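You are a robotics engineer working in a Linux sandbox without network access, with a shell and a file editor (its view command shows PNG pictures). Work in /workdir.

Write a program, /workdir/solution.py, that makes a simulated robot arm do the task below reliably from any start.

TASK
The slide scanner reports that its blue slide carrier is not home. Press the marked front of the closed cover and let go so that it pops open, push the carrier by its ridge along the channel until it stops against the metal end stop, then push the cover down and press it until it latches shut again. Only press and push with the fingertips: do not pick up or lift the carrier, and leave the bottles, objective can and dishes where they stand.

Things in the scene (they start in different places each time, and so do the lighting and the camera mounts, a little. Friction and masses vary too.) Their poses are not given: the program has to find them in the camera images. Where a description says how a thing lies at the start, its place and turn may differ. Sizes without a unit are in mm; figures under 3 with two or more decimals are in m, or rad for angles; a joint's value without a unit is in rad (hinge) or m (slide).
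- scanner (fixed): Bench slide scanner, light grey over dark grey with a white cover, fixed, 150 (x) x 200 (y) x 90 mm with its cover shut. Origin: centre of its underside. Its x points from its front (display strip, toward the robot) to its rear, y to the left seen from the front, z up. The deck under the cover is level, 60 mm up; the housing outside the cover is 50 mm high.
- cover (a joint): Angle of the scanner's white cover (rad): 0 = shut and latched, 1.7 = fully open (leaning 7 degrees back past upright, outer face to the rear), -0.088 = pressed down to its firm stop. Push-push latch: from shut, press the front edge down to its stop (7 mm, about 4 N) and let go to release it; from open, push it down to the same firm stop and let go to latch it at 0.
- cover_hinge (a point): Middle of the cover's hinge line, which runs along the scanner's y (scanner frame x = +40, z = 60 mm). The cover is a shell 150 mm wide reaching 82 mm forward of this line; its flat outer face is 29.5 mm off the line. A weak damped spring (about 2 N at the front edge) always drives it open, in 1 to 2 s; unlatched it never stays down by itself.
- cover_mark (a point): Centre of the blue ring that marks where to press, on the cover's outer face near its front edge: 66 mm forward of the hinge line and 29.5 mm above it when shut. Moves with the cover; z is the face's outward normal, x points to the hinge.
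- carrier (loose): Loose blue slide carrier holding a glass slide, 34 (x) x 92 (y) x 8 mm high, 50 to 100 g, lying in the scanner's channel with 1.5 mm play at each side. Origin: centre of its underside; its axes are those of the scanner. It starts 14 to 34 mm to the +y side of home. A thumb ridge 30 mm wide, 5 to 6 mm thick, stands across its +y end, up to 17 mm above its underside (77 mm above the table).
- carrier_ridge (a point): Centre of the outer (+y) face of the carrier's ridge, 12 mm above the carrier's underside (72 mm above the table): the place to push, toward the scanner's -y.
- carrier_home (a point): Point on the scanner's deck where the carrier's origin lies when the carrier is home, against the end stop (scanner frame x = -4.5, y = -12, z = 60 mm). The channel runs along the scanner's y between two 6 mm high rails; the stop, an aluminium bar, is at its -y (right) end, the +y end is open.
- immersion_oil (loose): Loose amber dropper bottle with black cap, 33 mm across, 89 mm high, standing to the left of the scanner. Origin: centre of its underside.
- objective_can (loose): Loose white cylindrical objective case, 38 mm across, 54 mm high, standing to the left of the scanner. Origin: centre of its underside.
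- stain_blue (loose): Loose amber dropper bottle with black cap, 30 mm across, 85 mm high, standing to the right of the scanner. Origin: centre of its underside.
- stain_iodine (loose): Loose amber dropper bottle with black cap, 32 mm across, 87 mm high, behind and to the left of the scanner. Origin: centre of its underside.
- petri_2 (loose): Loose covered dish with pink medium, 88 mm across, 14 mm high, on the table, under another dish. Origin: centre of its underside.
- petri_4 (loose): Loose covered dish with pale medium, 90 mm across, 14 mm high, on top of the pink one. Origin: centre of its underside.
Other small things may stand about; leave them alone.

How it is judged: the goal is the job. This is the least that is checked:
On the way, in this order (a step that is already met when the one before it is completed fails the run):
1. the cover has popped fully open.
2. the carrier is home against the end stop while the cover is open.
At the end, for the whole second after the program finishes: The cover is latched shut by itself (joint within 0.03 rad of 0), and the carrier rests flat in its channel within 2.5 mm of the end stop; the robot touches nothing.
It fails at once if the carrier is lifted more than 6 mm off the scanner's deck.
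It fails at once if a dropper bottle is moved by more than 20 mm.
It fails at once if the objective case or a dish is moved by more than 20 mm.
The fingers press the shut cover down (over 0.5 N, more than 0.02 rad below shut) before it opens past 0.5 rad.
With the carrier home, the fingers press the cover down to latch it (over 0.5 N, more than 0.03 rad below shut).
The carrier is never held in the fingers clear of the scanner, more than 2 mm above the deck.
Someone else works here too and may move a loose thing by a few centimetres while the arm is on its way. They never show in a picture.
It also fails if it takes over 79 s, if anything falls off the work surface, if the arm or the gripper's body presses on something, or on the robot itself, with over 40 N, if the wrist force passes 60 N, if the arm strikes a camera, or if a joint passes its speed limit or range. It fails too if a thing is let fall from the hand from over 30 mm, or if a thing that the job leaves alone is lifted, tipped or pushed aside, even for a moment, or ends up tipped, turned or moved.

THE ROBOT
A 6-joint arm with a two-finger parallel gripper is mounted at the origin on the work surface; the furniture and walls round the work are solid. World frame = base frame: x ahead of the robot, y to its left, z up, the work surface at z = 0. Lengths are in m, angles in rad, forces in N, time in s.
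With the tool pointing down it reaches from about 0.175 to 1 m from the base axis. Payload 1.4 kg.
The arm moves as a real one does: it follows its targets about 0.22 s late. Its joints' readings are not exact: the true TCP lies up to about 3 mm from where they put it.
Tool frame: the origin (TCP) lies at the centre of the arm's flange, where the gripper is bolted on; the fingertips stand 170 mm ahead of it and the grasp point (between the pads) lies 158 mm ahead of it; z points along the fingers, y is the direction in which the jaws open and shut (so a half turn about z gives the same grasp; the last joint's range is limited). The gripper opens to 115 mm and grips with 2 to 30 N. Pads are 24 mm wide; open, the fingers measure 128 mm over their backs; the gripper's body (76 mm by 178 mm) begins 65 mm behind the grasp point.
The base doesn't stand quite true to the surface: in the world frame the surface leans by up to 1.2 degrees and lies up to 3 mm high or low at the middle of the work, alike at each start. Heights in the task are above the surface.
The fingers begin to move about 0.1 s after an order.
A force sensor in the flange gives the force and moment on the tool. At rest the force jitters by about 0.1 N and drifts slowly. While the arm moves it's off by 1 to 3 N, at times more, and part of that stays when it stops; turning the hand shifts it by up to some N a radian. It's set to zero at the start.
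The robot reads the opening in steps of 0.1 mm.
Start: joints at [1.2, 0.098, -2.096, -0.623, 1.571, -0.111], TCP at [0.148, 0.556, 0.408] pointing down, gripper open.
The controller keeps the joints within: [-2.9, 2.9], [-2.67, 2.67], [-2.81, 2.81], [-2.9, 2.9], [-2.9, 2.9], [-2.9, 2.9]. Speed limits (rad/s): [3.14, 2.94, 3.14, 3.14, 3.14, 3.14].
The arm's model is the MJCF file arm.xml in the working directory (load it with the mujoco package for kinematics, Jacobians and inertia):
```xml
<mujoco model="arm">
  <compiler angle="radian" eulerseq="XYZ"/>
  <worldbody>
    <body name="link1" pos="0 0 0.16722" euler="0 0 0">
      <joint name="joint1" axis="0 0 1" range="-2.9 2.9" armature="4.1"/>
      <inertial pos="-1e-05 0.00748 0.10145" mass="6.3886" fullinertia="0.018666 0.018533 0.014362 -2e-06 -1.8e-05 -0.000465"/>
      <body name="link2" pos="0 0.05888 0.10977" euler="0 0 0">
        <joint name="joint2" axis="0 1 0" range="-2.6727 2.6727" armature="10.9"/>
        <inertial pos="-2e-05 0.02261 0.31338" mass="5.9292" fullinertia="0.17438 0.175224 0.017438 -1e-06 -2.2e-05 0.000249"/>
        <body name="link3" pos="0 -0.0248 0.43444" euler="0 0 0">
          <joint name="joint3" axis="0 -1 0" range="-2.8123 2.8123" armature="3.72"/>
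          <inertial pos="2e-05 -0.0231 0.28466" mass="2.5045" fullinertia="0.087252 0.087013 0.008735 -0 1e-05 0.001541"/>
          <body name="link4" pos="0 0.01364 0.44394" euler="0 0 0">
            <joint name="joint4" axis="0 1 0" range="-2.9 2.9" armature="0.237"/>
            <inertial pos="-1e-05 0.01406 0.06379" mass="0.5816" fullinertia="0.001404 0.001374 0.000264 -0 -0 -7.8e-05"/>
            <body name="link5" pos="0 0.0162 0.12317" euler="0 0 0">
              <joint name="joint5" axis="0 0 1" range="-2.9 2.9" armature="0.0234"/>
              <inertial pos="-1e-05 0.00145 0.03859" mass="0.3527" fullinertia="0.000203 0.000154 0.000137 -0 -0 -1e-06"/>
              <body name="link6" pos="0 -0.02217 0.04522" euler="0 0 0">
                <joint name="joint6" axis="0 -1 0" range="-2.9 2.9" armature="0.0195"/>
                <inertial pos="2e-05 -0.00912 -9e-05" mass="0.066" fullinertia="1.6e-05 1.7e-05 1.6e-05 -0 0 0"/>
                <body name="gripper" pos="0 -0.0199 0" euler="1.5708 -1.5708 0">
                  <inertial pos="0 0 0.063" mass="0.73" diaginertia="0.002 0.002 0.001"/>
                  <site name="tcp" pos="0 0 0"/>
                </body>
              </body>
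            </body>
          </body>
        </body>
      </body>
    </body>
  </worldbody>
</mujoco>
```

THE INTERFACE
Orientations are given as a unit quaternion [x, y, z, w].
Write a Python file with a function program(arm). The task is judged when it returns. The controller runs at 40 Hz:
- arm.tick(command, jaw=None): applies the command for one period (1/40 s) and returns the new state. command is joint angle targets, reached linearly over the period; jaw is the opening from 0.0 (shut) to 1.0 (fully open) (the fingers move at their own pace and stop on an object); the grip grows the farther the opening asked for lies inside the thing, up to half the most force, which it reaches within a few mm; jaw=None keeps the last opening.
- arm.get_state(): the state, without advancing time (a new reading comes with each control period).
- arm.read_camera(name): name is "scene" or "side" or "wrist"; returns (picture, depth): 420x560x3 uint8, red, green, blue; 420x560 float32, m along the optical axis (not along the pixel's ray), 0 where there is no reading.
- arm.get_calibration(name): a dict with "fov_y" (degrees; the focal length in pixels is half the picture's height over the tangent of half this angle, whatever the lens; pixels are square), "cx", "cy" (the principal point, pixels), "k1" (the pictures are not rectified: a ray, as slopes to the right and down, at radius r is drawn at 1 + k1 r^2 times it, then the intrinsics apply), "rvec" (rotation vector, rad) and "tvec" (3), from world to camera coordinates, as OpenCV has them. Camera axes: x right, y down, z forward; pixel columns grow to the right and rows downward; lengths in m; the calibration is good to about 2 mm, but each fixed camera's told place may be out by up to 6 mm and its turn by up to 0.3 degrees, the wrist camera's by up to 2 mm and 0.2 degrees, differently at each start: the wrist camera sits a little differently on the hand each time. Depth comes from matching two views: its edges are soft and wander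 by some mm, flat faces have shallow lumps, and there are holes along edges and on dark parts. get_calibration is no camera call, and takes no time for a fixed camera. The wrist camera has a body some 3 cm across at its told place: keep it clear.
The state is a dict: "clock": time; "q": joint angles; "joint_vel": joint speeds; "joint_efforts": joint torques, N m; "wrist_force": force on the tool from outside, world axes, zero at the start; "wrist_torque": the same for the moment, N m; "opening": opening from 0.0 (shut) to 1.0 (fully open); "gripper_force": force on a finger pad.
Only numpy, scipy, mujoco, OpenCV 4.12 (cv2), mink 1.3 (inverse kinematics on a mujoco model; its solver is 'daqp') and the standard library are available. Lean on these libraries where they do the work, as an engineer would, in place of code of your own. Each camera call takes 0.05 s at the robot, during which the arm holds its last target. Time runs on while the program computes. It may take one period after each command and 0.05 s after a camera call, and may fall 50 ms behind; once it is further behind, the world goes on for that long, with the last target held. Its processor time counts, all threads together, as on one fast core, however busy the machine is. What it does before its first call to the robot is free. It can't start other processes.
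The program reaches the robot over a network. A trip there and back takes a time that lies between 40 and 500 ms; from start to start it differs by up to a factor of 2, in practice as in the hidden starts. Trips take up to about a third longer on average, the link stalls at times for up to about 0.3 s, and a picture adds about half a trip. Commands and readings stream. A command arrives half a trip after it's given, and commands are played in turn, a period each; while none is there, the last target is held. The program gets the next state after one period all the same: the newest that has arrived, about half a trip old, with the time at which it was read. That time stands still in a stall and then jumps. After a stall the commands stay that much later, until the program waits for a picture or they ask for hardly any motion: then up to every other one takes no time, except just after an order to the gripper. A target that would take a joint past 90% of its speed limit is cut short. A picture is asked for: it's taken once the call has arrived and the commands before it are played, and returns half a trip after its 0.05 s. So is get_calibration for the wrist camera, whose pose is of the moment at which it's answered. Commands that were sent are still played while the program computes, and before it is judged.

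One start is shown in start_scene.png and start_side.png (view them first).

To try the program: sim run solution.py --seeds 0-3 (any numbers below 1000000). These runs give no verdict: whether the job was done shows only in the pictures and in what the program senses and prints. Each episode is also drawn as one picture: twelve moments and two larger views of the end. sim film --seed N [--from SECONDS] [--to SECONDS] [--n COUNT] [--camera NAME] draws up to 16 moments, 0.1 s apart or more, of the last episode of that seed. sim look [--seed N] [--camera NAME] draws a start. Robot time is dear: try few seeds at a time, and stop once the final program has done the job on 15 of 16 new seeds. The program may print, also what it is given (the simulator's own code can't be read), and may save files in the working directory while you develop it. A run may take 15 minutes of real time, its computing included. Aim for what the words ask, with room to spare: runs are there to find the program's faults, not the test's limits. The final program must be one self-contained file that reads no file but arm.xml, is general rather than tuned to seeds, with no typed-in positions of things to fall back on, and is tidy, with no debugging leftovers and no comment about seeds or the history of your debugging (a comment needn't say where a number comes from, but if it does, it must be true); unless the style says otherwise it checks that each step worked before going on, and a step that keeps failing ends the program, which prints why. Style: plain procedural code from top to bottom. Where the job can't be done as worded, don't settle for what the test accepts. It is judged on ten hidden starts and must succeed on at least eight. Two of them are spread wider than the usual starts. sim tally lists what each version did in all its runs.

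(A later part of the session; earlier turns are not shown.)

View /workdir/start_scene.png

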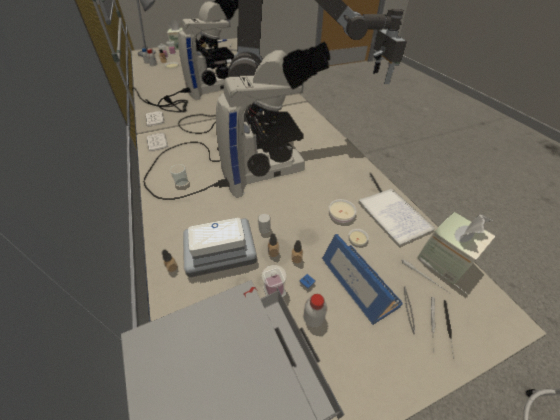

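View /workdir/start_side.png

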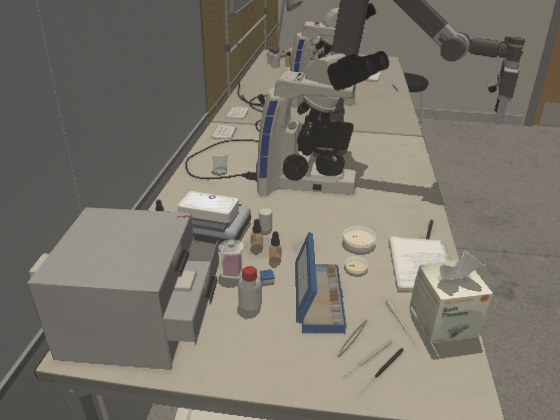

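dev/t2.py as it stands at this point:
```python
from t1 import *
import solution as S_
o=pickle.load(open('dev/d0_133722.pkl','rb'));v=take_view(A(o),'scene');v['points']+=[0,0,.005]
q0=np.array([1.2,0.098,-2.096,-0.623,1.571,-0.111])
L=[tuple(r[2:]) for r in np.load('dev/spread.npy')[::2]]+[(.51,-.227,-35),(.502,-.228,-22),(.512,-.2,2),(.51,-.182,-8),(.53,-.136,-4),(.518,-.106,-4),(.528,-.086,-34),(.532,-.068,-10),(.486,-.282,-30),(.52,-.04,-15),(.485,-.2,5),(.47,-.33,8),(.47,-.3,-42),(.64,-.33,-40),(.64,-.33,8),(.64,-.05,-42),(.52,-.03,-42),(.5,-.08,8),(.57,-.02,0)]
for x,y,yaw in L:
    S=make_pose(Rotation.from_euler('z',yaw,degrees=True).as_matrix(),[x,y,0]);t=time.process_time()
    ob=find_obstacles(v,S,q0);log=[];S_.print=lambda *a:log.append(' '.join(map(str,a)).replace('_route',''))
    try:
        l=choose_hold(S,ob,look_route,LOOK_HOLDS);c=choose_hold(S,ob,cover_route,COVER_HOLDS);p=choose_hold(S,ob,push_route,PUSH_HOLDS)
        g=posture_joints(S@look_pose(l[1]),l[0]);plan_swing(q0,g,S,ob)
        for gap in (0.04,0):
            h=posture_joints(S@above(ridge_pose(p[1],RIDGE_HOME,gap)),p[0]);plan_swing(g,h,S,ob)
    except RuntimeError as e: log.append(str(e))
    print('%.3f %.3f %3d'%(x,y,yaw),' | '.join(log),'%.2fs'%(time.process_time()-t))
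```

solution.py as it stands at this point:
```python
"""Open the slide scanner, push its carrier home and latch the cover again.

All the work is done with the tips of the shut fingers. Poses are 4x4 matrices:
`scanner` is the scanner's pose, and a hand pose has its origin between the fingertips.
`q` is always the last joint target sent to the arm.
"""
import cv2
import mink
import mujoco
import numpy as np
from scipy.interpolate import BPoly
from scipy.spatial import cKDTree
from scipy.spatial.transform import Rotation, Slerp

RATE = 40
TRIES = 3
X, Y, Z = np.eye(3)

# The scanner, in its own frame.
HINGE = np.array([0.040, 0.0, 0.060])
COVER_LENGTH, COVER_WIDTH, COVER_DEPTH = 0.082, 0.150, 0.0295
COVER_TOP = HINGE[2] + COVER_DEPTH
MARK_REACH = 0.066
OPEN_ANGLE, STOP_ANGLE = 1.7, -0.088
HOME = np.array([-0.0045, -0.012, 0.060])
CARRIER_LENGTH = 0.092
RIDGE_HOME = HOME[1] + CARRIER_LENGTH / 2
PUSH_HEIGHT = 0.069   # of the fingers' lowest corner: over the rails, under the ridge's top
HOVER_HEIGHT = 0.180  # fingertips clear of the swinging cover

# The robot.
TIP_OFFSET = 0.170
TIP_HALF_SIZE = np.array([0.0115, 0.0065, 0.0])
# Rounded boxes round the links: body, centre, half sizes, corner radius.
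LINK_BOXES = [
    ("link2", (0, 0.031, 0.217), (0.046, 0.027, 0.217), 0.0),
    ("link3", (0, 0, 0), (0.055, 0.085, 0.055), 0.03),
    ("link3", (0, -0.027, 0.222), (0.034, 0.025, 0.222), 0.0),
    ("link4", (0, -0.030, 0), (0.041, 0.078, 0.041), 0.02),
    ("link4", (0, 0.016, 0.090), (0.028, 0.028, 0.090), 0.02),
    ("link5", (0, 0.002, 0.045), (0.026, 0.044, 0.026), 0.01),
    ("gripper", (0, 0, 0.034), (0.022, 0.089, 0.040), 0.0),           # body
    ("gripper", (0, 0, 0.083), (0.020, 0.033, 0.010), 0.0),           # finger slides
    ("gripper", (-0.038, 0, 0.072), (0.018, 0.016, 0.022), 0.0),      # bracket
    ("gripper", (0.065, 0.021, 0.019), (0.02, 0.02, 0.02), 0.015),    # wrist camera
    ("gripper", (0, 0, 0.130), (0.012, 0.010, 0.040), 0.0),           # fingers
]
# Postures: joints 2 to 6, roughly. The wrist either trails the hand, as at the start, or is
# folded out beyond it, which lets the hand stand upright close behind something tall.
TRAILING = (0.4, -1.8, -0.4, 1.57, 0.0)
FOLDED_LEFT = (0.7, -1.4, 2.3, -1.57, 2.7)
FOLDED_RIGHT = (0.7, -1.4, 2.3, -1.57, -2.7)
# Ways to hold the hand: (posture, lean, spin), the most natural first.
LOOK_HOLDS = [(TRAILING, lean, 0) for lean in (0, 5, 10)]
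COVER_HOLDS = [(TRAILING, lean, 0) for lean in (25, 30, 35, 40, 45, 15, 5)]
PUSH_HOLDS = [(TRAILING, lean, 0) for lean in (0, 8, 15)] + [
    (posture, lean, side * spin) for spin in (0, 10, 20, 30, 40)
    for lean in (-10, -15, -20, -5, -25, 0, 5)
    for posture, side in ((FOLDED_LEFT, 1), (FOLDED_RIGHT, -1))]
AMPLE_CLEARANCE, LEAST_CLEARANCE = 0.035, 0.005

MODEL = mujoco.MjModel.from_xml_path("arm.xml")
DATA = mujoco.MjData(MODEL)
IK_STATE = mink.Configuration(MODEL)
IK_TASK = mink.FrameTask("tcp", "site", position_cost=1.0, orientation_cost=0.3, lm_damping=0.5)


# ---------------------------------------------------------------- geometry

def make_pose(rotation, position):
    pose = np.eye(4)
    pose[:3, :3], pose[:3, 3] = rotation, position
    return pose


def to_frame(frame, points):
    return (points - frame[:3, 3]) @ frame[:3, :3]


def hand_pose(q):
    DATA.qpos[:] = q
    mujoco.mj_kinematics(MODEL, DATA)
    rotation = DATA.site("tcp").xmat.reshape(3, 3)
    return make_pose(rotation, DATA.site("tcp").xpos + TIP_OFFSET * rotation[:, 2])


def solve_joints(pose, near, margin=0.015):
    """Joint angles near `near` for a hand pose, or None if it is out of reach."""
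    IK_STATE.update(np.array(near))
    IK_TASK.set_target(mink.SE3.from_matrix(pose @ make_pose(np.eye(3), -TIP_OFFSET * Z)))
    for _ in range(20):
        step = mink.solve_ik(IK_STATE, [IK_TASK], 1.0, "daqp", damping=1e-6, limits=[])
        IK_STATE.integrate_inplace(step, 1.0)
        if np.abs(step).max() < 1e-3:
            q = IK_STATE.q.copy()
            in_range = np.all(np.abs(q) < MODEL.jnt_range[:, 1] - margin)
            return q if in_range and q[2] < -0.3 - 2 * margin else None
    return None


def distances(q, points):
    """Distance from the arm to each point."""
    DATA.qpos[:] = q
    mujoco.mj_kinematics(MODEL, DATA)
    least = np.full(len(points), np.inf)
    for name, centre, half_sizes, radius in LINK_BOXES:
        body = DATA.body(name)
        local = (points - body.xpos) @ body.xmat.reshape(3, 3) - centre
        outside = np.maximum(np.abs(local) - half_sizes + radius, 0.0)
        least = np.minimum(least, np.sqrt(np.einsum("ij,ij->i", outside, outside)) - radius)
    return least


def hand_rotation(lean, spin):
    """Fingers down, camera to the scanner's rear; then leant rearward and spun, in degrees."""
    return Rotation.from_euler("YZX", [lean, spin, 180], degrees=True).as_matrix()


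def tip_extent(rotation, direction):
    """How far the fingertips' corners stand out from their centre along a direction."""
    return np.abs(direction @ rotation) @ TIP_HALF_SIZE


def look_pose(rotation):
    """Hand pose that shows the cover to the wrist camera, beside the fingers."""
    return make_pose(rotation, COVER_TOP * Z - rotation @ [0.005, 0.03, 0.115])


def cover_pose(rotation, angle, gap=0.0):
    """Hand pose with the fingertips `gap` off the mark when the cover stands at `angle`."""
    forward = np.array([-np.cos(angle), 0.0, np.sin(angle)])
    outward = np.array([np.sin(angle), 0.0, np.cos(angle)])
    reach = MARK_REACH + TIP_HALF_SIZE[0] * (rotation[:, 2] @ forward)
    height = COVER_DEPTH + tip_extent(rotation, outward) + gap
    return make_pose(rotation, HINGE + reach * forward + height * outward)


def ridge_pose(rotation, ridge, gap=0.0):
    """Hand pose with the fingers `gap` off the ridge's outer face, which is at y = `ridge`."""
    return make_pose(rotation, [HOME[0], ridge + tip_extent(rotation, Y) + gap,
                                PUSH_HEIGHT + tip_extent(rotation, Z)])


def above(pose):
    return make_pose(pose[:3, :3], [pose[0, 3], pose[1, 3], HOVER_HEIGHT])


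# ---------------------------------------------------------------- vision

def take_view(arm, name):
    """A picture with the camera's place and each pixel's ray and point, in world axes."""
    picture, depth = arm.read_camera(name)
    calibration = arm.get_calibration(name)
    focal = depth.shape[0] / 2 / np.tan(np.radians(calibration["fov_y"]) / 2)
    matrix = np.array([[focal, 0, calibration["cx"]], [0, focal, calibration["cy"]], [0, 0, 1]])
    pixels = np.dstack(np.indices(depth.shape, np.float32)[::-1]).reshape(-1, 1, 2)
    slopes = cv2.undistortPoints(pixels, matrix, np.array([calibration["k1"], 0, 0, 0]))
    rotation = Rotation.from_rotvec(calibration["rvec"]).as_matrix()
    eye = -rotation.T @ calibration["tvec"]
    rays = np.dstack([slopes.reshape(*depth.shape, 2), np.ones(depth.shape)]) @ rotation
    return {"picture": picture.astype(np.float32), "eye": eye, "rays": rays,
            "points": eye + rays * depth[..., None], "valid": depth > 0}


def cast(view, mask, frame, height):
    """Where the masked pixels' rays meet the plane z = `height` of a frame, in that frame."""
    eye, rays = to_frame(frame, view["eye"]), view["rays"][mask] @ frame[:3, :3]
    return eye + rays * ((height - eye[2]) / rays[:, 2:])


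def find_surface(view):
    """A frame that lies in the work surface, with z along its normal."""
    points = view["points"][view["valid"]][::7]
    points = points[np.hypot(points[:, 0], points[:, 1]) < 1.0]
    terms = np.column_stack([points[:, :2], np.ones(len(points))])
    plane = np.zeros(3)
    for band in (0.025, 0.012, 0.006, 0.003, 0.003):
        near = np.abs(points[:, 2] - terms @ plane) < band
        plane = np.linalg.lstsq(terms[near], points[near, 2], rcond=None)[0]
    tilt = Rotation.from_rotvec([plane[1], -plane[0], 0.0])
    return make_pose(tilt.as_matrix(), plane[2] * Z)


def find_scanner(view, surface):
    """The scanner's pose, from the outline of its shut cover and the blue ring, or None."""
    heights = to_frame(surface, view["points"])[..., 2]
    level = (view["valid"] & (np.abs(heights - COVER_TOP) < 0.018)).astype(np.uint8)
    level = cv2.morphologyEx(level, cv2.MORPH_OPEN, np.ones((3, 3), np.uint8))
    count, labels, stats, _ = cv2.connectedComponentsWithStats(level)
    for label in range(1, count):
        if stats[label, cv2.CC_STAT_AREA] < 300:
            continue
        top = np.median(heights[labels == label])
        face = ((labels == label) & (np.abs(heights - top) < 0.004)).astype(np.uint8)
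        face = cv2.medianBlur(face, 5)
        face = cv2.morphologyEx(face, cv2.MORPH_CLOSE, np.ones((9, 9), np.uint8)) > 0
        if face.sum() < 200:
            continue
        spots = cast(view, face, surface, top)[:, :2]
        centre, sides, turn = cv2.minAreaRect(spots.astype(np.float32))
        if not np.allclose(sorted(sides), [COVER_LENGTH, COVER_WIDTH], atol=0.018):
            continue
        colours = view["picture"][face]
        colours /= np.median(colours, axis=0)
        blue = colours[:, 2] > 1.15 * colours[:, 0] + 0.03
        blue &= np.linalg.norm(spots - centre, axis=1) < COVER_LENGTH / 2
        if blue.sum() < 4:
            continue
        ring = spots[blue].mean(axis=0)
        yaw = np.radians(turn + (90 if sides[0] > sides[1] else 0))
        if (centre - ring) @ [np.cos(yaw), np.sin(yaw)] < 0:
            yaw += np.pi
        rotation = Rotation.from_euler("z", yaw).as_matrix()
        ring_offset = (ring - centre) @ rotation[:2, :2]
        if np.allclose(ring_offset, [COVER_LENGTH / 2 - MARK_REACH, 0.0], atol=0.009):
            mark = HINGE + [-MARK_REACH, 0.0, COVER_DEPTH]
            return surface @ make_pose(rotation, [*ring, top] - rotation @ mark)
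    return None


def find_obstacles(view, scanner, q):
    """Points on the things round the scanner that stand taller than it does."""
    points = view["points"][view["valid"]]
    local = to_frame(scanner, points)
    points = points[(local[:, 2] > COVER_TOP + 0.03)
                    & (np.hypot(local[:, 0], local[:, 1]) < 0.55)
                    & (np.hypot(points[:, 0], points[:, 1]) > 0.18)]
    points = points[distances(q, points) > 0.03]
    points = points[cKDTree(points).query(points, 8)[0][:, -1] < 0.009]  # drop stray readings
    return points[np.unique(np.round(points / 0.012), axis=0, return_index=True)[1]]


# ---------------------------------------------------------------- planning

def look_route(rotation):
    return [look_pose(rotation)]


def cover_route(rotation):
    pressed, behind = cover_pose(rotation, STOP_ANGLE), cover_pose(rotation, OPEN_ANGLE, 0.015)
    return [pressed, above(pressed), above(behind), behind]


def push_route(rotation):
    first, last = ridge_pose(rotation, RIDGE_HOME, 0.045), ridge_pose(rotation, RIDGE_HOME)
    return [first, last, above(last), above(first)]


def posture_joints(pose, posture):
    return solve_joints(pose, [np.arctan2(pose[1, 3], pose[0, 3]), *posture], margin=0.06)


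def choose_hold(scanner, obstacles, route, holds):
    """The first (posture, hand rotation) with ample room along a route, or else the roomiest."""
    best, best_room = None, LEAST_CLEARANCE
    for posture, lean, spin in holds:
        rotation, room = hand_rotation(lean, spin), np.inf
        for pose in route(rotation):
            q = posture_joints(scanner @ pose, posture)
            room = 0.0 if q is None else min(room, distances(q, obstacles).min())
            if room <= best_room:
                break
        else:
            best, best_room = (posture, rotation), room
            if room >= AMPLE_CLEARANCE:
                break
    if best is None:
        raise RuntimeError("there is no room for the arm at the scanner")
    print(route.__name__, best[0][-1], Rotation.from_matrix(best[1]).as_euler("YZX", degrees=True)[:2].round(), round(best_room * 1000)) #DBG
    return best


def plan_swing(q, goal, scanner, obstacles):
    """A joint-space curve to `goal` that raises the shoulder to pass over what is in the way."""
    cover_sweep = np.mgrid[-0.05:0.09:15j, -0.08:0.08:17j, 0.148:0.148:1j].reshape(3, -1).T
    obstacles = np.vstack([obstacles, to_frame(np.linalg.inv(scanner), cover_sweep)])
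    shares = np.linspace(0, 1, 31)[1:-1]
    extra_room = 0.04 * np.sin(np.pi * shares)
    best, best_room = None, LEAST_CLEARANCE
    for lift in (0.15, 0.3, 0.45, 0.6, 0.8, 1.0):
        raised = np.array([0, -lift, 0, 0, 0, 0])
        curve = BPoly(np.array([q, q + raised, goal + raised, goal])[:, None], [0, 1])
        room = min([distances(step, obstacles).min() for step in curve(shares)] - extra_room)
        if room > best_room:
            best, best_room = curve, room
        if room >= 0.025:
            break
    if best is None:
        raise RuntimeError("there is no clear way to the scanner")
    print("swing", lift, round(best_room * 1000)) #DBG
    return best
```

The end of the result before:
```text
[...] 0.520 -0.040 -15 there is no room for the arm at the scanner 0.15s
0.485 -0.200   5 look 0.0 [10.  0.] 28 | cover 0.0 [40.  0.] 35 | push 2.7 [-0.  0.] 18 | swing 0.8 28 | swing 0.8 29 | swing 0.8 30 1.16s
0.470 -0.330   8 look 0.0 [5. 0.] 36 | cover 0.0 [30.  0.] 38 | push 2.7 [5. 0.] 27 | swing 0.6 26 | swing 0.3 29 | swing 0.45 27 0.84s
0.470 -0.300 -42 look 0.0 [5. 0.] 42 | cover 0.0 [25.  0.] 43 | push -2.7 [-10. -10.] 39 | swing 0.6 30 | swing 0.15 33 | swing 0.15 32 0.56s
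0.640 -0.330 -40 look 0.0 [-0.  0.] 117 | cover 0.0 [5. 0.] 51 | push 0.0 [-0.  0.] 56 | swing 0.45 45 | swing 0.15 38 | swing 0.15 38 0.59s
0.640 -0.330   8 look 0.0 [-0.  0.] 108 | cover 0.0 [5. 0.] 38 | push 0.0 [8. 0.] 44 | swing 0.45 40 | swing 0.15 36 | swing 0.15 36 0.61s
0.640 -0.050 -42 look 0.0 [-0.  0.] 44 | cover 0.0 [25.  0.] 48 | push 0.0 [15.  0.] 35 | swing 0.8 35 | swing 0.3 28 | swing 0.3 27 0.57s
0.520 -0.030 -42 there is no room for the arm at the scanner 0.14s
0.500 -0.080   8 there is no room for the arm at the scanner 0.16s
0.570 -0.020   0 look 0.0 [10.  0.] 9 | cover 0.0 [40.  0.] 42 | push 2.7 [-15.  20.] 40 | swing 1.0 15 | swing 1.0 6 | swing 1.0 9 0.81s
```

```bash
cd /workdir; python - <<'E'
s=open('solution.py').read()
s=s.replace('LOOK_HOLDS = [(TRAILING, lean, 0) for lean in (0, 5, 10)]\n','').replace('(25, 30, 35, 40, 45, 15, 5)','(25, 30, 20, 35, 15, 40, 10, 5)')
s=s.replace('''def look_route(rotation):
    return [look_pose(rotation)]


''','').replace('[pressed, above(pressed), above(behind), behind]','[pressed, above(pressed), look_pose(rotation), above(behind), behind]').replace('[first, last, above(last), above(first)]','[first, last, above(last), above(first), look_pose(rotation)]')
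s=s.replace('''    return make_pose(rotation, COVER_TOP * Z - rotation @ [0.005, 0.03, 0.115])
''','''    x, y, _ = -rotation @ [0.02, 0.02, HOVER_HEIGHT - COVER_TOP]
    return make_pose(rotation, [min(x, 0.02), y, HOVER_HEIGHT])
''')
open('solution.py','w').write(s)
t=open('dev/t2.py').read()
t=t.replace('l=choose_hold(S,ob,look_route,LOOK_HOLDS);c=','l=c=')
t=t.replace('''        for gap in (0.04,0):
            h=posture_joints(S@above(ridge_pose(p[1],RIDGE_HOME,gap)),p[0]);plan_swing(g,h,S,ob)
''','''        h=posture_joints(S@look_pose(p[1]),p[0]);plan_swing(g,h,S,ob)
        k=posture_joints(S@above(cover_pose(c[1],1.7,.015)),c[0]);plan_swing(h,k,S,ob)
''')
open('dev/t2.py','w').write(t)
E
OMP_NUM_THREADS=1 python dev/t2.py
```

```text
0.558 -0.286 -30 cover 0.0 [25.  0.] 69 | push 0.0 [15.  0.] 49 | swing 0.45 52 | swing 0.15 32 | swing 0.15 34 0.75s
0.550 -0.126 -22 cover 0.0 [30.  0.] 44 | push 2.7 [-20.  30.] 46 | swing 0.45 48 | swing 1.0 21 | swing 0.15 26 0.96s
0.518 -0.106  -4 cover 0.0 [35.  0.] 37 | push 2.7 [-10.  20.] 38 | swing 0.45 34 | swing 1.0 17 | swing 0.15 25 0.83s
0.538 -0.218 -28 cover 0.0 [25.  0.] 40 | push -2.7 [-20. -20.] 34 | swing 0.45 50 | swing 0.6 36 | swing 0.3 28 1.02s
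0.586 -0.280 -26 cover 0.0 [25.  0.] 56 | push 0.0 [15.  0.] 58 | swing 0.3 29 | swing 0.15 33 | swing 0.15 34 0.63s
0.522 -0.174  -2 cover 0.0 [35.  0.] 45 | push 2.7 [-10.  10.] 30 | swing 0.45 40 | swing 0.6 30 | swing 0.3 26 0.98s
0.598 -0.222 -22 cover 0.0 [25.  0.] 38 | push 0.0 [15.  0.] 51 | swing 0.3 28 | swing 0.15 32 | swing 0.15 34 0.61s
0.562 -0.108 -32 cover 0.0 [30.  0.] 45 | push -2.7 [-20.   0.] 32 | swing 0.45 48 | swing 0.6 31 | swing 0.45 25 1.00s
0.574 -0.158 -14 cover 0.0 [25.  0.] 47 | push 2.7 [-20.  20.] 37 | swing 0.45 50 | swing 0.15 30 | swing 0.15 30 0.61s
0.542 -0.216 -10 cover 0.0 [25.  0.] 38 | push 2.7 [-15.  30.] 33 | swing 0.45 50 | swing 0.8 34 | swing 0.6 28 1.34s
0.582 -0.306 -18 cover 0.0 [25.  0.] 49 | push 0.0 [15.  0.] 56 | swing 0.3 29 | swing 0.15 33 | swing 0.15 34 0.73s
0.530 -0.274  -8 cover 0.0 [25.  0.] 54 | push 2.7 [-15.   0.] 42 | swing 0.45 50 | swing 0.15 26 | swing 0.3 29 0.78s
0.580 -0.116 -14 cover 0.0 [25.  0.] 46 | push -2.7 [-20. -20.] 43 | swing 0.45 50 | swing 0.15 30 | swing 0.15 30 0.57s
0.618 -0.196 -12 cover 0.0 [15.  0.] 29 | push 0.0 [15.  0.] 53 | swing 0.45 47 | swing 0.15 34 | swing 0.15 34 0.63s
0.568 -0.124 -24 cover 0.0 [25.  0.] 38 | push -2.7 [-20. -10.] 38 | swing 0.45 50 | swing 0.15 28 | swing 0.15 31 0.68s
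0.532 -0.068 -10 cover 0.0 [40.  0.] 46 | push -2.7 [-10. -20.] 45 | swing 0.3 30 | swing 0.6 31 | swing 0.45 30 0.64s
0.566 -0.272 -20 cover 0.0 [25.  0.] 62 | push 0.0 [15.  0.] 42 | swing 0.45 52 | swing 0.15 32 | swing 0.15 34 0.67s
0.544 -0.148 -10 cover 0.0 [30.  0.] 43 | push 2.7 [-15.  20.] 40 | swing 0.45 48 | swing 0.15 26 | swing 0.15 28 0.62s
0.494 -0.260 -32 cover 0.0 [30.  0.] 56 | push -2.7 [-15. -20.] 26 | swing 0.45 40 | swing 0.3 27 | swing 0.15 26 0.92s
0.596 -0.240  -8 cover 0.0 [15.  0.] 41 | push 0.0 [15.  0.] 43 | swing 0.45 46 | swing 0.15 34 | swing 0.15 34 0.67s
0.534 -0.194   2 cover 0.0 [30.  0.] 38 | push 2.7 [-10.  30.] 32 | swing 0.45 43 | swing 0.8 28 | swing 0.6 26 1.24s
0.550 -0.158 -10 cover 0.0 [30.  0.] 48 | push 2.7 [-15.  40.] 35 | swing 0.45 48 | swing 0.8 28 | swing 0.8 29 1.25s
0.528 -0.208  -8 cover 0.0 [30.  0.] 43 | push 2.7 [-10.  10.] 27 | swing 0.45 46 | swing 0.3 32 | swing 0.15 26 0.82s
0.524 -0.104   2 cover 0.0 [35.  0.] 36 | push 2.7 [-10.  10.] 39 | swing 0.45 36 | swing 1.0 25 | swing 1.0 25 1.07s
0.588 -0.192 -34 cover 0.0 [25.  0.] 60 | push 0.0 [15.  0.] 43 | swing 0.45 51 | swing 0.15 32 | swing 0.15 34 0.52s
0.602 -0.172 -12 cover 0.0 [20.  0.] 33 | push 0.0 [15.  0.] 39 | swing 0.45 52 | swing 0.15 33 | swing 0.15 34 0.62s
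0.572 -0.212  -8 cover 0.0 [25.  0.] 40 | push -2.7 [-25. -40.] 39 | swing 0.45 51 | swing 0.3 33 | swing 0.15 29 0.87s
0.532 -0.180 -26 cover 0.0 [30.  0.] 42 | push 2.7 [-15.  30.] 31 | swing 0.45 46 | swing 0.3 27 | swing 0.3 29 0.92s
0.618 -0.156   2 cover 0.0 [25.  0.] 58 | push 2.7 [-25.  40.] 31 | swing 0.3 27 | swing 0.15 29 | swing 0.15 30 0.72s
0.610 -0.198 -24 cover 0.0 [20.  0.] 41 | push 0.0 [15.  0.] 54 | swing 0.45 53 | swing 0.15 34 | swing 0.15 34 0.63s
0.510 -0.227 -35 cover 0.0 [30.  0.] 50 | push -2.7 [-20. -10.] 26 | swing 0.45 43 | swing 0.6 26 | swing 0.6 32 0.97s
0.502 -0.228 -22 cover 0.0 [30.  0.] 43 | push -2.7 [-10. -30.] 28 | swing 0.45 38 | swing 0.45 32 | swing 0.3 37 0.81s
0.512 -0.200   2 cover 0.0 [35.  0.] 41 | push 2.7 [-5. 30.] 28 | swing 0.45 36 | swing 0.8 26 | swing 0.6 25 0.95s
0.510 -0.182  -8 cover 0.0 [35.  0.] 42 | push 2.7 [-5. 40.] 25 | swing 0.45 37 | swing 1.0 25 | swing 1.0 27 1.24s
0.530 -0.136  -4 cover 0.0 [35.  0.] 47 | push 2.7 [-10.  30.] 35 | swing 0.45 44 | swing 0.8 26 | swing 0.6 26 0.96s
0.518 -0.106  -4 cover 0.0 [35.  0.] 37 | push 2.7 [-10.  20.] 38 | swing 0.45 34 | swing 1.0 17 | swing 0.15 25 0.79s
0.528 -0.086 -34 cover 0.0 [35.  0.] 35 | push -2.7 [-15. -20.] 36 | swing 0.45 40 | swing 1.0 21 | swing 1.0 23 1.00s
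0.532 -0.068 -10 cover 0.0 [40.  0.] 46 | push -2.7 [-10. -20.] 45 | swing 0.3 30 | swing 0.6 31 | swing 0.45 30 0.63s
0.486 -0.282 -30 cover 0.0 [25.  0.] 40 | push 2.7 [-10.  20.] 35 | swing 0.45 36 | swing 0.3 25 | swing 0.45 32 0.86s
0.520 -0.040 -15 cover 0.0 [40.  0.] 33 | push -2.7 [ -5. -20.] 35 | swing 0.3 26 | swing 1.0 22 | swing 0.45 27 0.90s
0.485 -0.200   5 cover 0.0 [40.  0.] 35 | push 2.7 [-0.  0.] 18 | swing 0.6 28 | swing 0.6 27 | swing 0.45 26 1.05s
0.470 -0.330   8 cover 0.0 [30.  0.] 38 | push 2.7 [5. 0.] 8 | swing 0.45 28 | swing 1.0 14 | swing 1.0 14 1.34s
0.470 -0.300 -42 cover 0.0 [25.  0.] 43 | push -2.7 [-10. -20.] 38 | swing 0.45 36 | swing 0.15 27 | swing 0.6 32 0.79s
0.640 -0.330 -40 cover 0.0 [10.  0.] 41 | push 0.0 [-0.  0.] 56 | swing 0.45 57 | swing 0.15 36 | swing 0.15 33 0.71s
0.640 -0.330   8 cover 0.0 [5. 0.] 38 | push 0.0 [8. 0.] 44 | swing 0.45 36 | swing 0.15 37 | swing 0.15 37 0.78s
0.640 -0.050 -42 cover 0.0 [25.  0.] 48 | push 0.0 [15.  0.] 35 | swing 0.3 25 | swing 0.15 32 | swing 0.15 34 0.54s
0.520 -0.030 -42 cover 0.0 [40.  0.] 29 | push -2.7 [-10.   0.] 31 | swing 0.45 35 | swing 1.0 9 | swing 1.0 12 0.98s
0.500 -0.080   8 cover 0.0 [40.  0.] 22 | push 2.7 [-0. 10.] 30 | swing 1.0 37 | swing 1.0 15 | swing 1.0 16 1.12s
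0.570 -0.020   0 cover 0.0 [40.  0.] 42 | push -2.7 [-15. -30.] 39 | swing 0.3 38 | swing 0.8 36 | swing 0.6 33 0.70s
```

```bash
cd /workdir; python - <<'E'
s=open('solution.py').read()
s=s.replace('[first, last, above(last), above(first), look_pose(rotation)]','[first, last, above(last), above(first)]')
s=s.replace('def cover_route(','def look_route(rotation):\n    return [look_pose(rotation)]\n\n\ndef cover_route(')
s=s.replace('''        rotation, room = hand_rotation(lean, spin), np.inf
        for pose in route(rotation):''','''        room = np.inf
        for pose in route(hand_rotation(lean, spin)):''').replace('(posture, rotation), room','(posture, lean, spin), room').replace('The first (posture, hand rotation) with ample room along a route, or else the roomiest.','The first hold with ample room along a route, or else the roomiest.')
s=s.replace('''Rotation.from_matrix(best[1]).as_euler("YZX", degrees=True)[:2].round()''','best[1:]')
s+='''

# ---------------------------------------------------------------- motion

def smooth_shares(seconds):
    """Shares of a move from rest to rest, one for each control period."""
    share = np.linspace(0, 1, int(seconds * RATE) + 2)[1:]
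    return share ** 3 * (10 - 15 * share + 6 * share ** 2)


def send(arm, q, pose):
    """Aim the hand at a pose for one period; returns the joint target and the arm's state."""
    q = solve_joints(pose, q)
    if q is None:
        raise RuntimeError("a pose on the way is out of the arm's reach")
    return q, arm.tick(q)


def move(arm, q, goal, speed=0.12):
    """Move the fingertips in a straight line at a mean speed."""
    start = hand_pose(q)
    ends = Rotation.from_matrix([start[:3, :3], goal[:3, :3]])
    turn, shift = Slerp([0, 1], ends), goal[:3, 3] - start[:3, 3]
    seconds = max(0.3, np.linalg.norm(shift) / speed, (ends[0].inv() * ends[1]).magnitude() / 0.5)
    for share in np.clip(smooth_shares(seconds), 0, 1):
        q, _ = send(arm, q, make_pose(turn(share).as_matrix(), start[:3, 3] + share * shift))
    return q


def swing(arm, q, pose, posture, scanner, obstacles):
    """Go round the obstacles to a hand pose given in the scanner's frame, fingers shut."""
    goal = posture_joints(scanner @ pose, posture)
    if goal is None:
        raise RuntimeError("the scanner is out of the arm's reach")
    curve = plan_swing(q, goal, scanner, obstacles)
    mean_speeds = [0.45, 0.45, 0.6, 0.95, 0.95, 0.95]
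    for share in smooth_shares(max(1.6, np.max(np.abs(goal - q) / mean_speeds))):
        arm.tick(curve(share), jaw=0.0)
    return goal


def settle(arm, q):
    """Wait until the arm reports that it is at its target; returns the mean wrist force there."""
    for _ in range(2 * RATE):
        if np.abs(arm.tick(q)["q"] - q).max() < 5e-4:
            break
    return np.mean([arm.tick(q)["wrist_force"] for _ in range(4)], axis=0)
'''
open('solution.py','w').write(s)
t=open('dev/t2.py').read()
t=t[:t.index('        l=c=')]+'''        c=choose_hold(S,ob,cover_route,COVER_HOLDS);p=choose_hold(S,ob,push_route,PUSH_HOLDS);l=choose_hold(S,ob,look_route,[(p[0],a,p[2]) for a in (0,-5,5,-10,10,-15,15,-20)])
        g=posture_joints(S@look_pose(hand_rotation(*c[1:])),c[0]);plan_swing(q0,g,S,ob)
        h=posture_joints(S@look_pose(hand_rotation(*l[1:])),p[0]);plan_swing(g,h,S,ob)
        k=posture_joints(S@above(cover_pose(hand_rotation(*c[1:]),1.7,.015)),c[0]);plan_swing(h,k,S,ob)
'''+t[t.index('    except'):]
open('dev/t2.py','w').write(t)
E
OMP_NUM_THREADS=1 python dev/t2.py
cat > dev/wrap.py <<'E'

_program=program
class _W:
    def __init__(s,a): s.a=a;s.log=[];s.views=[]
    def tick(s,c,jaw=None):
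        st=s.a.tick(c,jaw);s.log.append(np.r_[st["clock"],c,st["q"],st["wrist_force"],st["wrist_torque"],st["joint_efforts"]]);return st
    def get_state(s): return s.a.get_state()
    def read_camera(s,n): s.r=s.a.read_camera(n);return s.r
    def get_calibration(s,n):
        c=s.a.get_calibration(n);s.views.append((n,*s.r,c,s.a.get_state()));return c
KEEP={}
def program(arm):
    import pickle
    w=_W(arm)
    try: _program(w)
    finally:
        n="dev/r_%d.pkl"%int(abs(w.views[0][3]["tvec"][0])*1e6);print(n)
        pickle.dump((np.array(w.log),w.views,KEEP),open(n,"wb"))
E
cat > dev/exp.py <<'E'

def creep(arm,q,d,dist,lim,v):
    f0=settle(arm,q);p=hand_pose(q)
    for s in np.arange(0,dist,v/40):
        q,st=send(arm,q,make_pose(p[:3,:3],p[:3,3]+d*s))
        if (f0-st["wrist_force"])@d>lim: break
    for i in range(40):
        st=arm.tick(q)
        if (f0-st["wrist_force"])@d>25: break
    print("creep",st["clock"],s,st["wrist_force"]-f0)
    return q
def program(arm):
    q=arm.get_state()["q"];v=take_view(arm,"scene");su=find_surface(v);S=find_scanner(v,su);ob=find_obstacles(v,S,q);print(S[:3,3])
    c=choose_hold(S,ob,cover_route,COVER_HOLDS);R=hand_rotation(*c[1:])
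    q=swing(arm,q,look_pose(R),c[0],S,ob);settle(arm,q);v=take_view(arm,"wrist");S=find_scanner(v,find_surface(v));print(S[:3,3]);KEEP["S"]=S
    q=move(arm,q,S@cover_pose(R,0,.006));q=creep(arm,q,-S[:3,2],.018,9,.002)
    q=move(arm,q,S@above(cover_pose(R,0)),.08);q=move(arm,q,S@look_pose(R));settle(arm,q)
    for i in range(3): take_view(arm,"wrist")
    take_view(arm,"scene")
    p=choose_hold(S,ob,push_route,PUSH_HOLDS);l=choose_hold(S,ob,look_route,[(p[0],a,p[2]) for a in (0,-5,5,-10,10,-15,15,-20)])
    q=swing(arm,q,look_pose(hand_rotation(*l[1:])),l[0],S,ob);settle(arm,q)
    for n in ("wrist","scene","side"): take_view(arm,n)
E
cat solution.py dev/exp.py dev/wrap.py > dev/run.py; sim run dev/run.py --seeds 20
```

```text
0.558 -0.286 -30 cover 0.0 (25, 0) 69 | push 0.0 (15, 0) 49 | look 0.0 (5, 0) 56 | swing 0.45 52 | swing 0.15 32 | swing 0.15 36 0.73s
0.550 -0.126 -22 cover 0.0 (30, 0) 44 | push -2.7 (-20, -10) 51 | there is no room for the arm at the scanner 0.32s
0.518 -0.106  -4 cover 0.0 (35, 0) 37 | push 2.7 (-10, 20) 45 | look 2.7 (0, 20) 60 | swing 0.45 34 | swing 0.3 36 | swing 0.3 39 0.60s
0.538 -0.218 -28 cover 0.0 (25, 0) 40 | push 2.7 (-25, 30) 50 | look 2.7 (0, 30) 42 | swing 0.45 50 | swing 0.15 27 | swing 0.15 26 0.76s
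0.586 -0.280 -26 cover 0.0 (25, 0) 56 | push 0.0 (15, 0) 58 | look 0.0 (0, 0) 47 | swing 0.3 29 | swing 0.15 33 | swing 0.15 37 0.65s
0.522 -0.174  -2 cover 0.0 (35, 0) 45 | push 2.7 (-10, 10) 35 | look 2.7 (0, 10) 50 | swing 0.45 40 | swing 0.15 26 | swing 0.3 41 0.64s
0.598 -0.222 -22 cover 0.0 (25, 0) 38 | push 0.0 (15, 0) 51 | look 0.0 (5, 0) 62 | swing 0.3 28 | swing 0.15 32 | swing 0.15 36 0.63s
0.562 -0.108 -32 cover 0.0 (30, 0) 45 | push -2.7 (-25, 0) 47 | look -2.7 (-5, 0) 51 | swing 0.45 48 | swing 0.15 30 | swing 0.15 30 0.60s
0.574 -0.158 -14 cover 0.0 (25, 0) 47 | push 2.7 (-20, 20) 37 | look 2.7 (-5, 20) 41 | swing 0.45 50 | swing 0.15 29 | swing 0.15 28 0.62s
0.542 -0.216 -10 cover 0.0 (25, 0) 38 | push 2.7 (-20, 10) 47 | look 2.7 (0, 10) 39 | swing 0.45 50 | swing 0.15 27 | swing 0.15 25 0.67s
0.582 -0.306 -18 cover 0.0 (25, 0) 49 | push 0.0 (15, 0) 56 | look 0.0 (0, 0) 54 | swing 0.3 29 | swing 0.15 33 | swing 0.15 37 0.63s
0.530 -0.274  -8 cover 0.0 (25, 0) 54 | push 2.7 (-15, 0) 42 | look 2.7 (0, 0) 53 | swing 0.45 50 | swing 0.15 27 | swing 0.15 26 0.73s
0.580 -0.116 -14 cover 0.0 (25, 0) 46 | push -2.7 (-20, -20) 43 | look -2.7 (-5, -20) 38 | swing 0.45 50 | swing 0.15 30 | swing 0.15 29 0.62s
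0.618 -0.196 -12 cover 0.0 (15, 0) 29 | push 0.0 (15, 0) 53 | look 0.0 (0, 0) 40 | swing 0.45 47 | swing 0.15 32 | swing 0.15 36 0.67s
0.568 -0.124 -24 cover 0.0 (25, 0) 38 | push -2.7 (-20, -10) 38 | look -2.7 (-5, -10) 44 | swing 0.45 50 | swing 0.15 30 | swing 0.15 29 0.57s
0.532 -0.068 -10 cover 0.0 (40, 0) 46 | push -2.7 (-10, -20) 45 | look -2.7 (0, -20) 57 | swing 0.3 30 | swing 0.15 27 | swing 0.15 26 0.51s
0.566 -0.272 -20 cover 0.0 (25, 0) 62 | push 0.0 (15, 0) 42 | look 0.0 (5, 0) 53 | swing 0.45 52 | swing 0.15 32 | swing 0.15 36 0.80s
0.544 -0.148 -10 cover 0.0 (30, 0) 43 | push 2.7 (-15, 20) 40 | look 2.7 (0, 20) 40 | swing 0.45 48 | swing 0.15 27 | swing 0.15 26 0.71s
0.494 -0.260 -32 cover 0.0 (30, 0) 56 | push 2.7 (-15, 40) 35 | look 2.7 (0, 40) 57 | swing 0.45 40 | swing 0.15 26 | swing 0.3 26 0.77s
0.596 -0.240  -8 cover 0.0 (15, 0) 41 | push 0.0 (15, 0) 43 | look 0.0 (5, 0) 61 | swing 0.45 46 | swing 0.15 34 | swing 0.15 36 0.70s
0.534 -0.194   2 cover 0.0 (30, 0) 38 | push 2.7 (-15, 0) 41 | look 2.7 (0, 0) 44 | swing 0.45 43 | swing 0.15 26 | swing 0.3 42 0.69s
0.550 -0.158 -10 cover 0.0 (30, 0) 48 | push 2.7 (-20, 20) 50 | look 2.7 (0, 20) 36 | swing 0.45 48 | swing 0.15 27 | swing 0.15 26 0.63s
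0.528 -0.208  -8 cover 0.0 (30, 0) 43 | push 2.7 (-15, 10) 42 | look 2.7 (0, 10) 47 | swing 0.45 46 | swing 0.15 27 | swing 0.15 25 0.62s
0.524 -0.104   2 cover 0.0 (35, 0) 36 | push 2.7 (-10, 10) 46 | look 2.7 (0, 10) 61 | swing 0.45 36 | swing 0.3 37 | swing 0.3 41 0.60s
0.588 -0.192 -34 cover 0.0 (25, 0) 60 | push 0.0 (15, 0) 43 | look 0.0 (5, 0) 48 | swing 0.45 51 | swing 0.15 32 | swing 0.15 36 0.63s
0.602 -0.172 -12 cover 0.0 (20, 0) 33 | push 0.0 (15, 0) 39 | look 0.0 (5, 0) 49 | swing 0.45 52 | swing 0.15 33 | swing 0.15 36 0.67s
0.572 -0.212  -8 cover 0.0 (25, 0) 40 | push 2.7 (-25, 10) 49 | look 2.7 (-5, 10) 40 | swing 0.45 51 | swing 0.15 29 | swing 0.15 28 0.69s
0.532 -0.180 -26 cover 0.0 (30, 0) 42 | push 2.7 (-20, 30) 48 | look 2.7 (0, 30) 45 | swing 0.45 46 | swing 0.15 27 | swing 0.15 26 0.67s
0.618 -0.156   2 cover 0.0 (25, 0) 58 | push 2.7 (-25, 40) 31 | look 2.7 (-10, 40) 36 | swing 0.3 27 | swing 0.15 31 | swing 0.15 30 0.70s
0.610 -0.198 -24 cover 0.0 (20, 0) 41 | push 0.0 (15, 0) 54 | look 0.0 (0, 0) 38 | swing 0.45 53 | swing 0.15 31 | swing 0.15 33 0.64s
0.510 -0.227 -35 cover 0.0 (30, 0) 50 | push 2.7 (-20, 40) 39 | look 2.7 (0, 40) 53 | swing 0.45 43 | swing 0.15 27 | swing 0.15 26 0.69s
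0.502 -0.228 -22 cover 0.0 (30, 0) 43 | push 2.7 (-15, 20) 29 | look 2.7 (0, 20) 47 | swing 0.45 38 | swing 0.3 38 | swing 0.3 41 0.82s
0.512 -0.200   2 cover 0.0 (35, 0) 41 | push 2.7 (-10, 0) 29 | look 2.7 (0, 0) 51 | swing 0.45 36 | swing 0.15 25 | swing 0.3 41 0.79s
0.510 -0.182  -8 cover 0.0 (35, 0) 42 | push 2.7 (-10, 10) 36 | look 2.7 (0, 10) 50 | swing 0.45 37 | swing 0.15 26 | swing 0.3 41 0.66s
0.530 -0.136  -4 cover 0.0 (35, 0) 47 | push 2.7 (-15, 10) 50 | look 2.7 (0, 10) 49 | swing 0.45 44 | swing 0.15 26 | swing 0.15 25 0.83s
0.518 -0.106  -4 cover 0.0 (35, 0) 37 | push 2.7 (-10, 20) 45 | look 2.7 (0, 20) 60 | swing 0.45 34 | swing 0.3 36 | swing 0.3 39 0.71s
0.528 -0.086 -34 cover 0.0 (35, 0) 35 | push -2.7 (-15, 0) 37 | look -2.7 (0, 0) 55 | swing 0.45 40 | swing 0.3 36 | swing 0.15 26 0.52s
0.532 -0.068 -10 cover 0.0 (40, 0) 46 | push -2.7 (-10, -20) 45 | look -2.7 (0, -20) 57 | swing 0.3 30 | swing 0.15 27 | swing 0.15 26 0.45s
0.486 -0.282 -30 cover 0.0 (25, 0) 40 | push 2.7 (-15, 30) 38 | look 2.7 (0, 30) 60 | swing 0.45 36 | swing 0.15 26 | swing 0.6 36 0.89s
0.520 -0.040 -15 cover 0.0 (40, 0) 33 | push -2.7 (-10, -10) 41 | there is no room for the arm at the scanner 0.21s
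0.485 -0.200   5 cover 0.0 (40, 0) 35 | push 2.7 (0, 0) 18 | look 2.7 (5, 0) 39 | swing 0.6 28 | swing 0.45 28 | swing 0.3 35 0.93s
0.470 -0.330   8 cover 0.0 (30, 0) 38 | push 2.7 (5, 0) 27 | look 2.7 (5, 0) 8 | swing 0.45 28 | swing 1.0 14 | swing 1.0 14 1.39s
0.470 -0.300 -42 cover 0.0 (25, 0) 43 | push -2.7 (-10, -10) 39 | there is no room for the arm at the scanner 0.32s
0.640 -0.330 -40 cover 0.0 (10, 0) 41 | push 0.0 (0, 0) 56 | look 0.0 (0, 0) 96 | swing 0.45 57 | swing 0.15 36 | swing 0.15 33 0.72s
0.640 -0.330   8 cover 0.0 (5, 0) 38 | push 0.0 (8, 0) 44 | look 0.0 (0, 0) 94 | swing 0.45 36 | swing 0.15 37 | swing 0.15 38 0.74s
0.640 -0.050 -42 cover 0.0 (25, 0) 48 | push 0.0 (15, 0) 35 | look 0.0 (5, 0) 42 | swing 0.3 25 | swing 0.15 31 | swing 0.15 36 0.51s
0.520 -0.030 -42 cover 0.0 (40, 0) 29 | push -2.7 (-15, 0) 36 | look -2.7 (0, 0) 66 | swing 0.45 35 | swing 0.8 34 | swing 0.15 27 0.59s
0.500 -0.080   8 cover 0.0 (40, 0) 22 | push 2.7 (0, 10) 32 | look 2.7 (5, 10) 49 | swing 1.0 37 | swing 1.0 22 | swing 1.0 21 1.09s
0.570 -0.020   0 cover 0.0 (40, 0) 42 | push 2.7 (-15, 20) 40 | look 2.7 (0, 20) 49 | swing 0.3 38 | swing 0.15 28 | swing 0.15 28 0.42s
seed 20: stopped at 20.24 s: the program stopped with an error, or used up its computing time (20.24 s, 0.29 s of it while the program computed)
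  peaks (forces smoothed over 0.04 s; joint_speed as a share of its limit): {'wrist_N': 17.44, 'joint_speed': 0.39}
  printed:
    Traceback (most recent call last):
      File "/workdir/dev/run.py", line 375, in program
        try: _program(w)
             ~~~~~~~~^^^
      File "/workdir/dev/run.py", line 358, in program
        p=choose_hold(S,ob,push_route,PUSH_HOLDS);l=choose_hold(S,ob,look_route,[(p[0],a,p[2]) for a in (0,-5,5,-10,10,-15,15,-20)])
                                                    ~~~~~~~~~~~^^^^^^^^^^^^^^^^^^^^^^^^^^^^^^^^^^^^^^^^^^^^^^^^^^^^^^^^^^^^^^^^^^^^^
      File "/workdir/dev/run.py", line 268, in choose_hold
        raise RuntimeError("there is no room for the arm at the scanner")
    RuntimeError: there is no room for the arm at the scanner
    [ 0.57602055 -0.16061522 -0.0018437 ]
    cover_route 0.0 (25, 0) 43
    swing 0.45 50
    [ 0.57211526 -0.15870862 -0.00132465]
    creep 15.7 0.015300000000000001 [-9.92501793  3.82007774 14.09230822]
    push_route -2.7 (-25, -20) 50
    dev/r_157335.pkl
seed 20 drawn, picture: /workdir/pics/film_6_20.png
1 run
```

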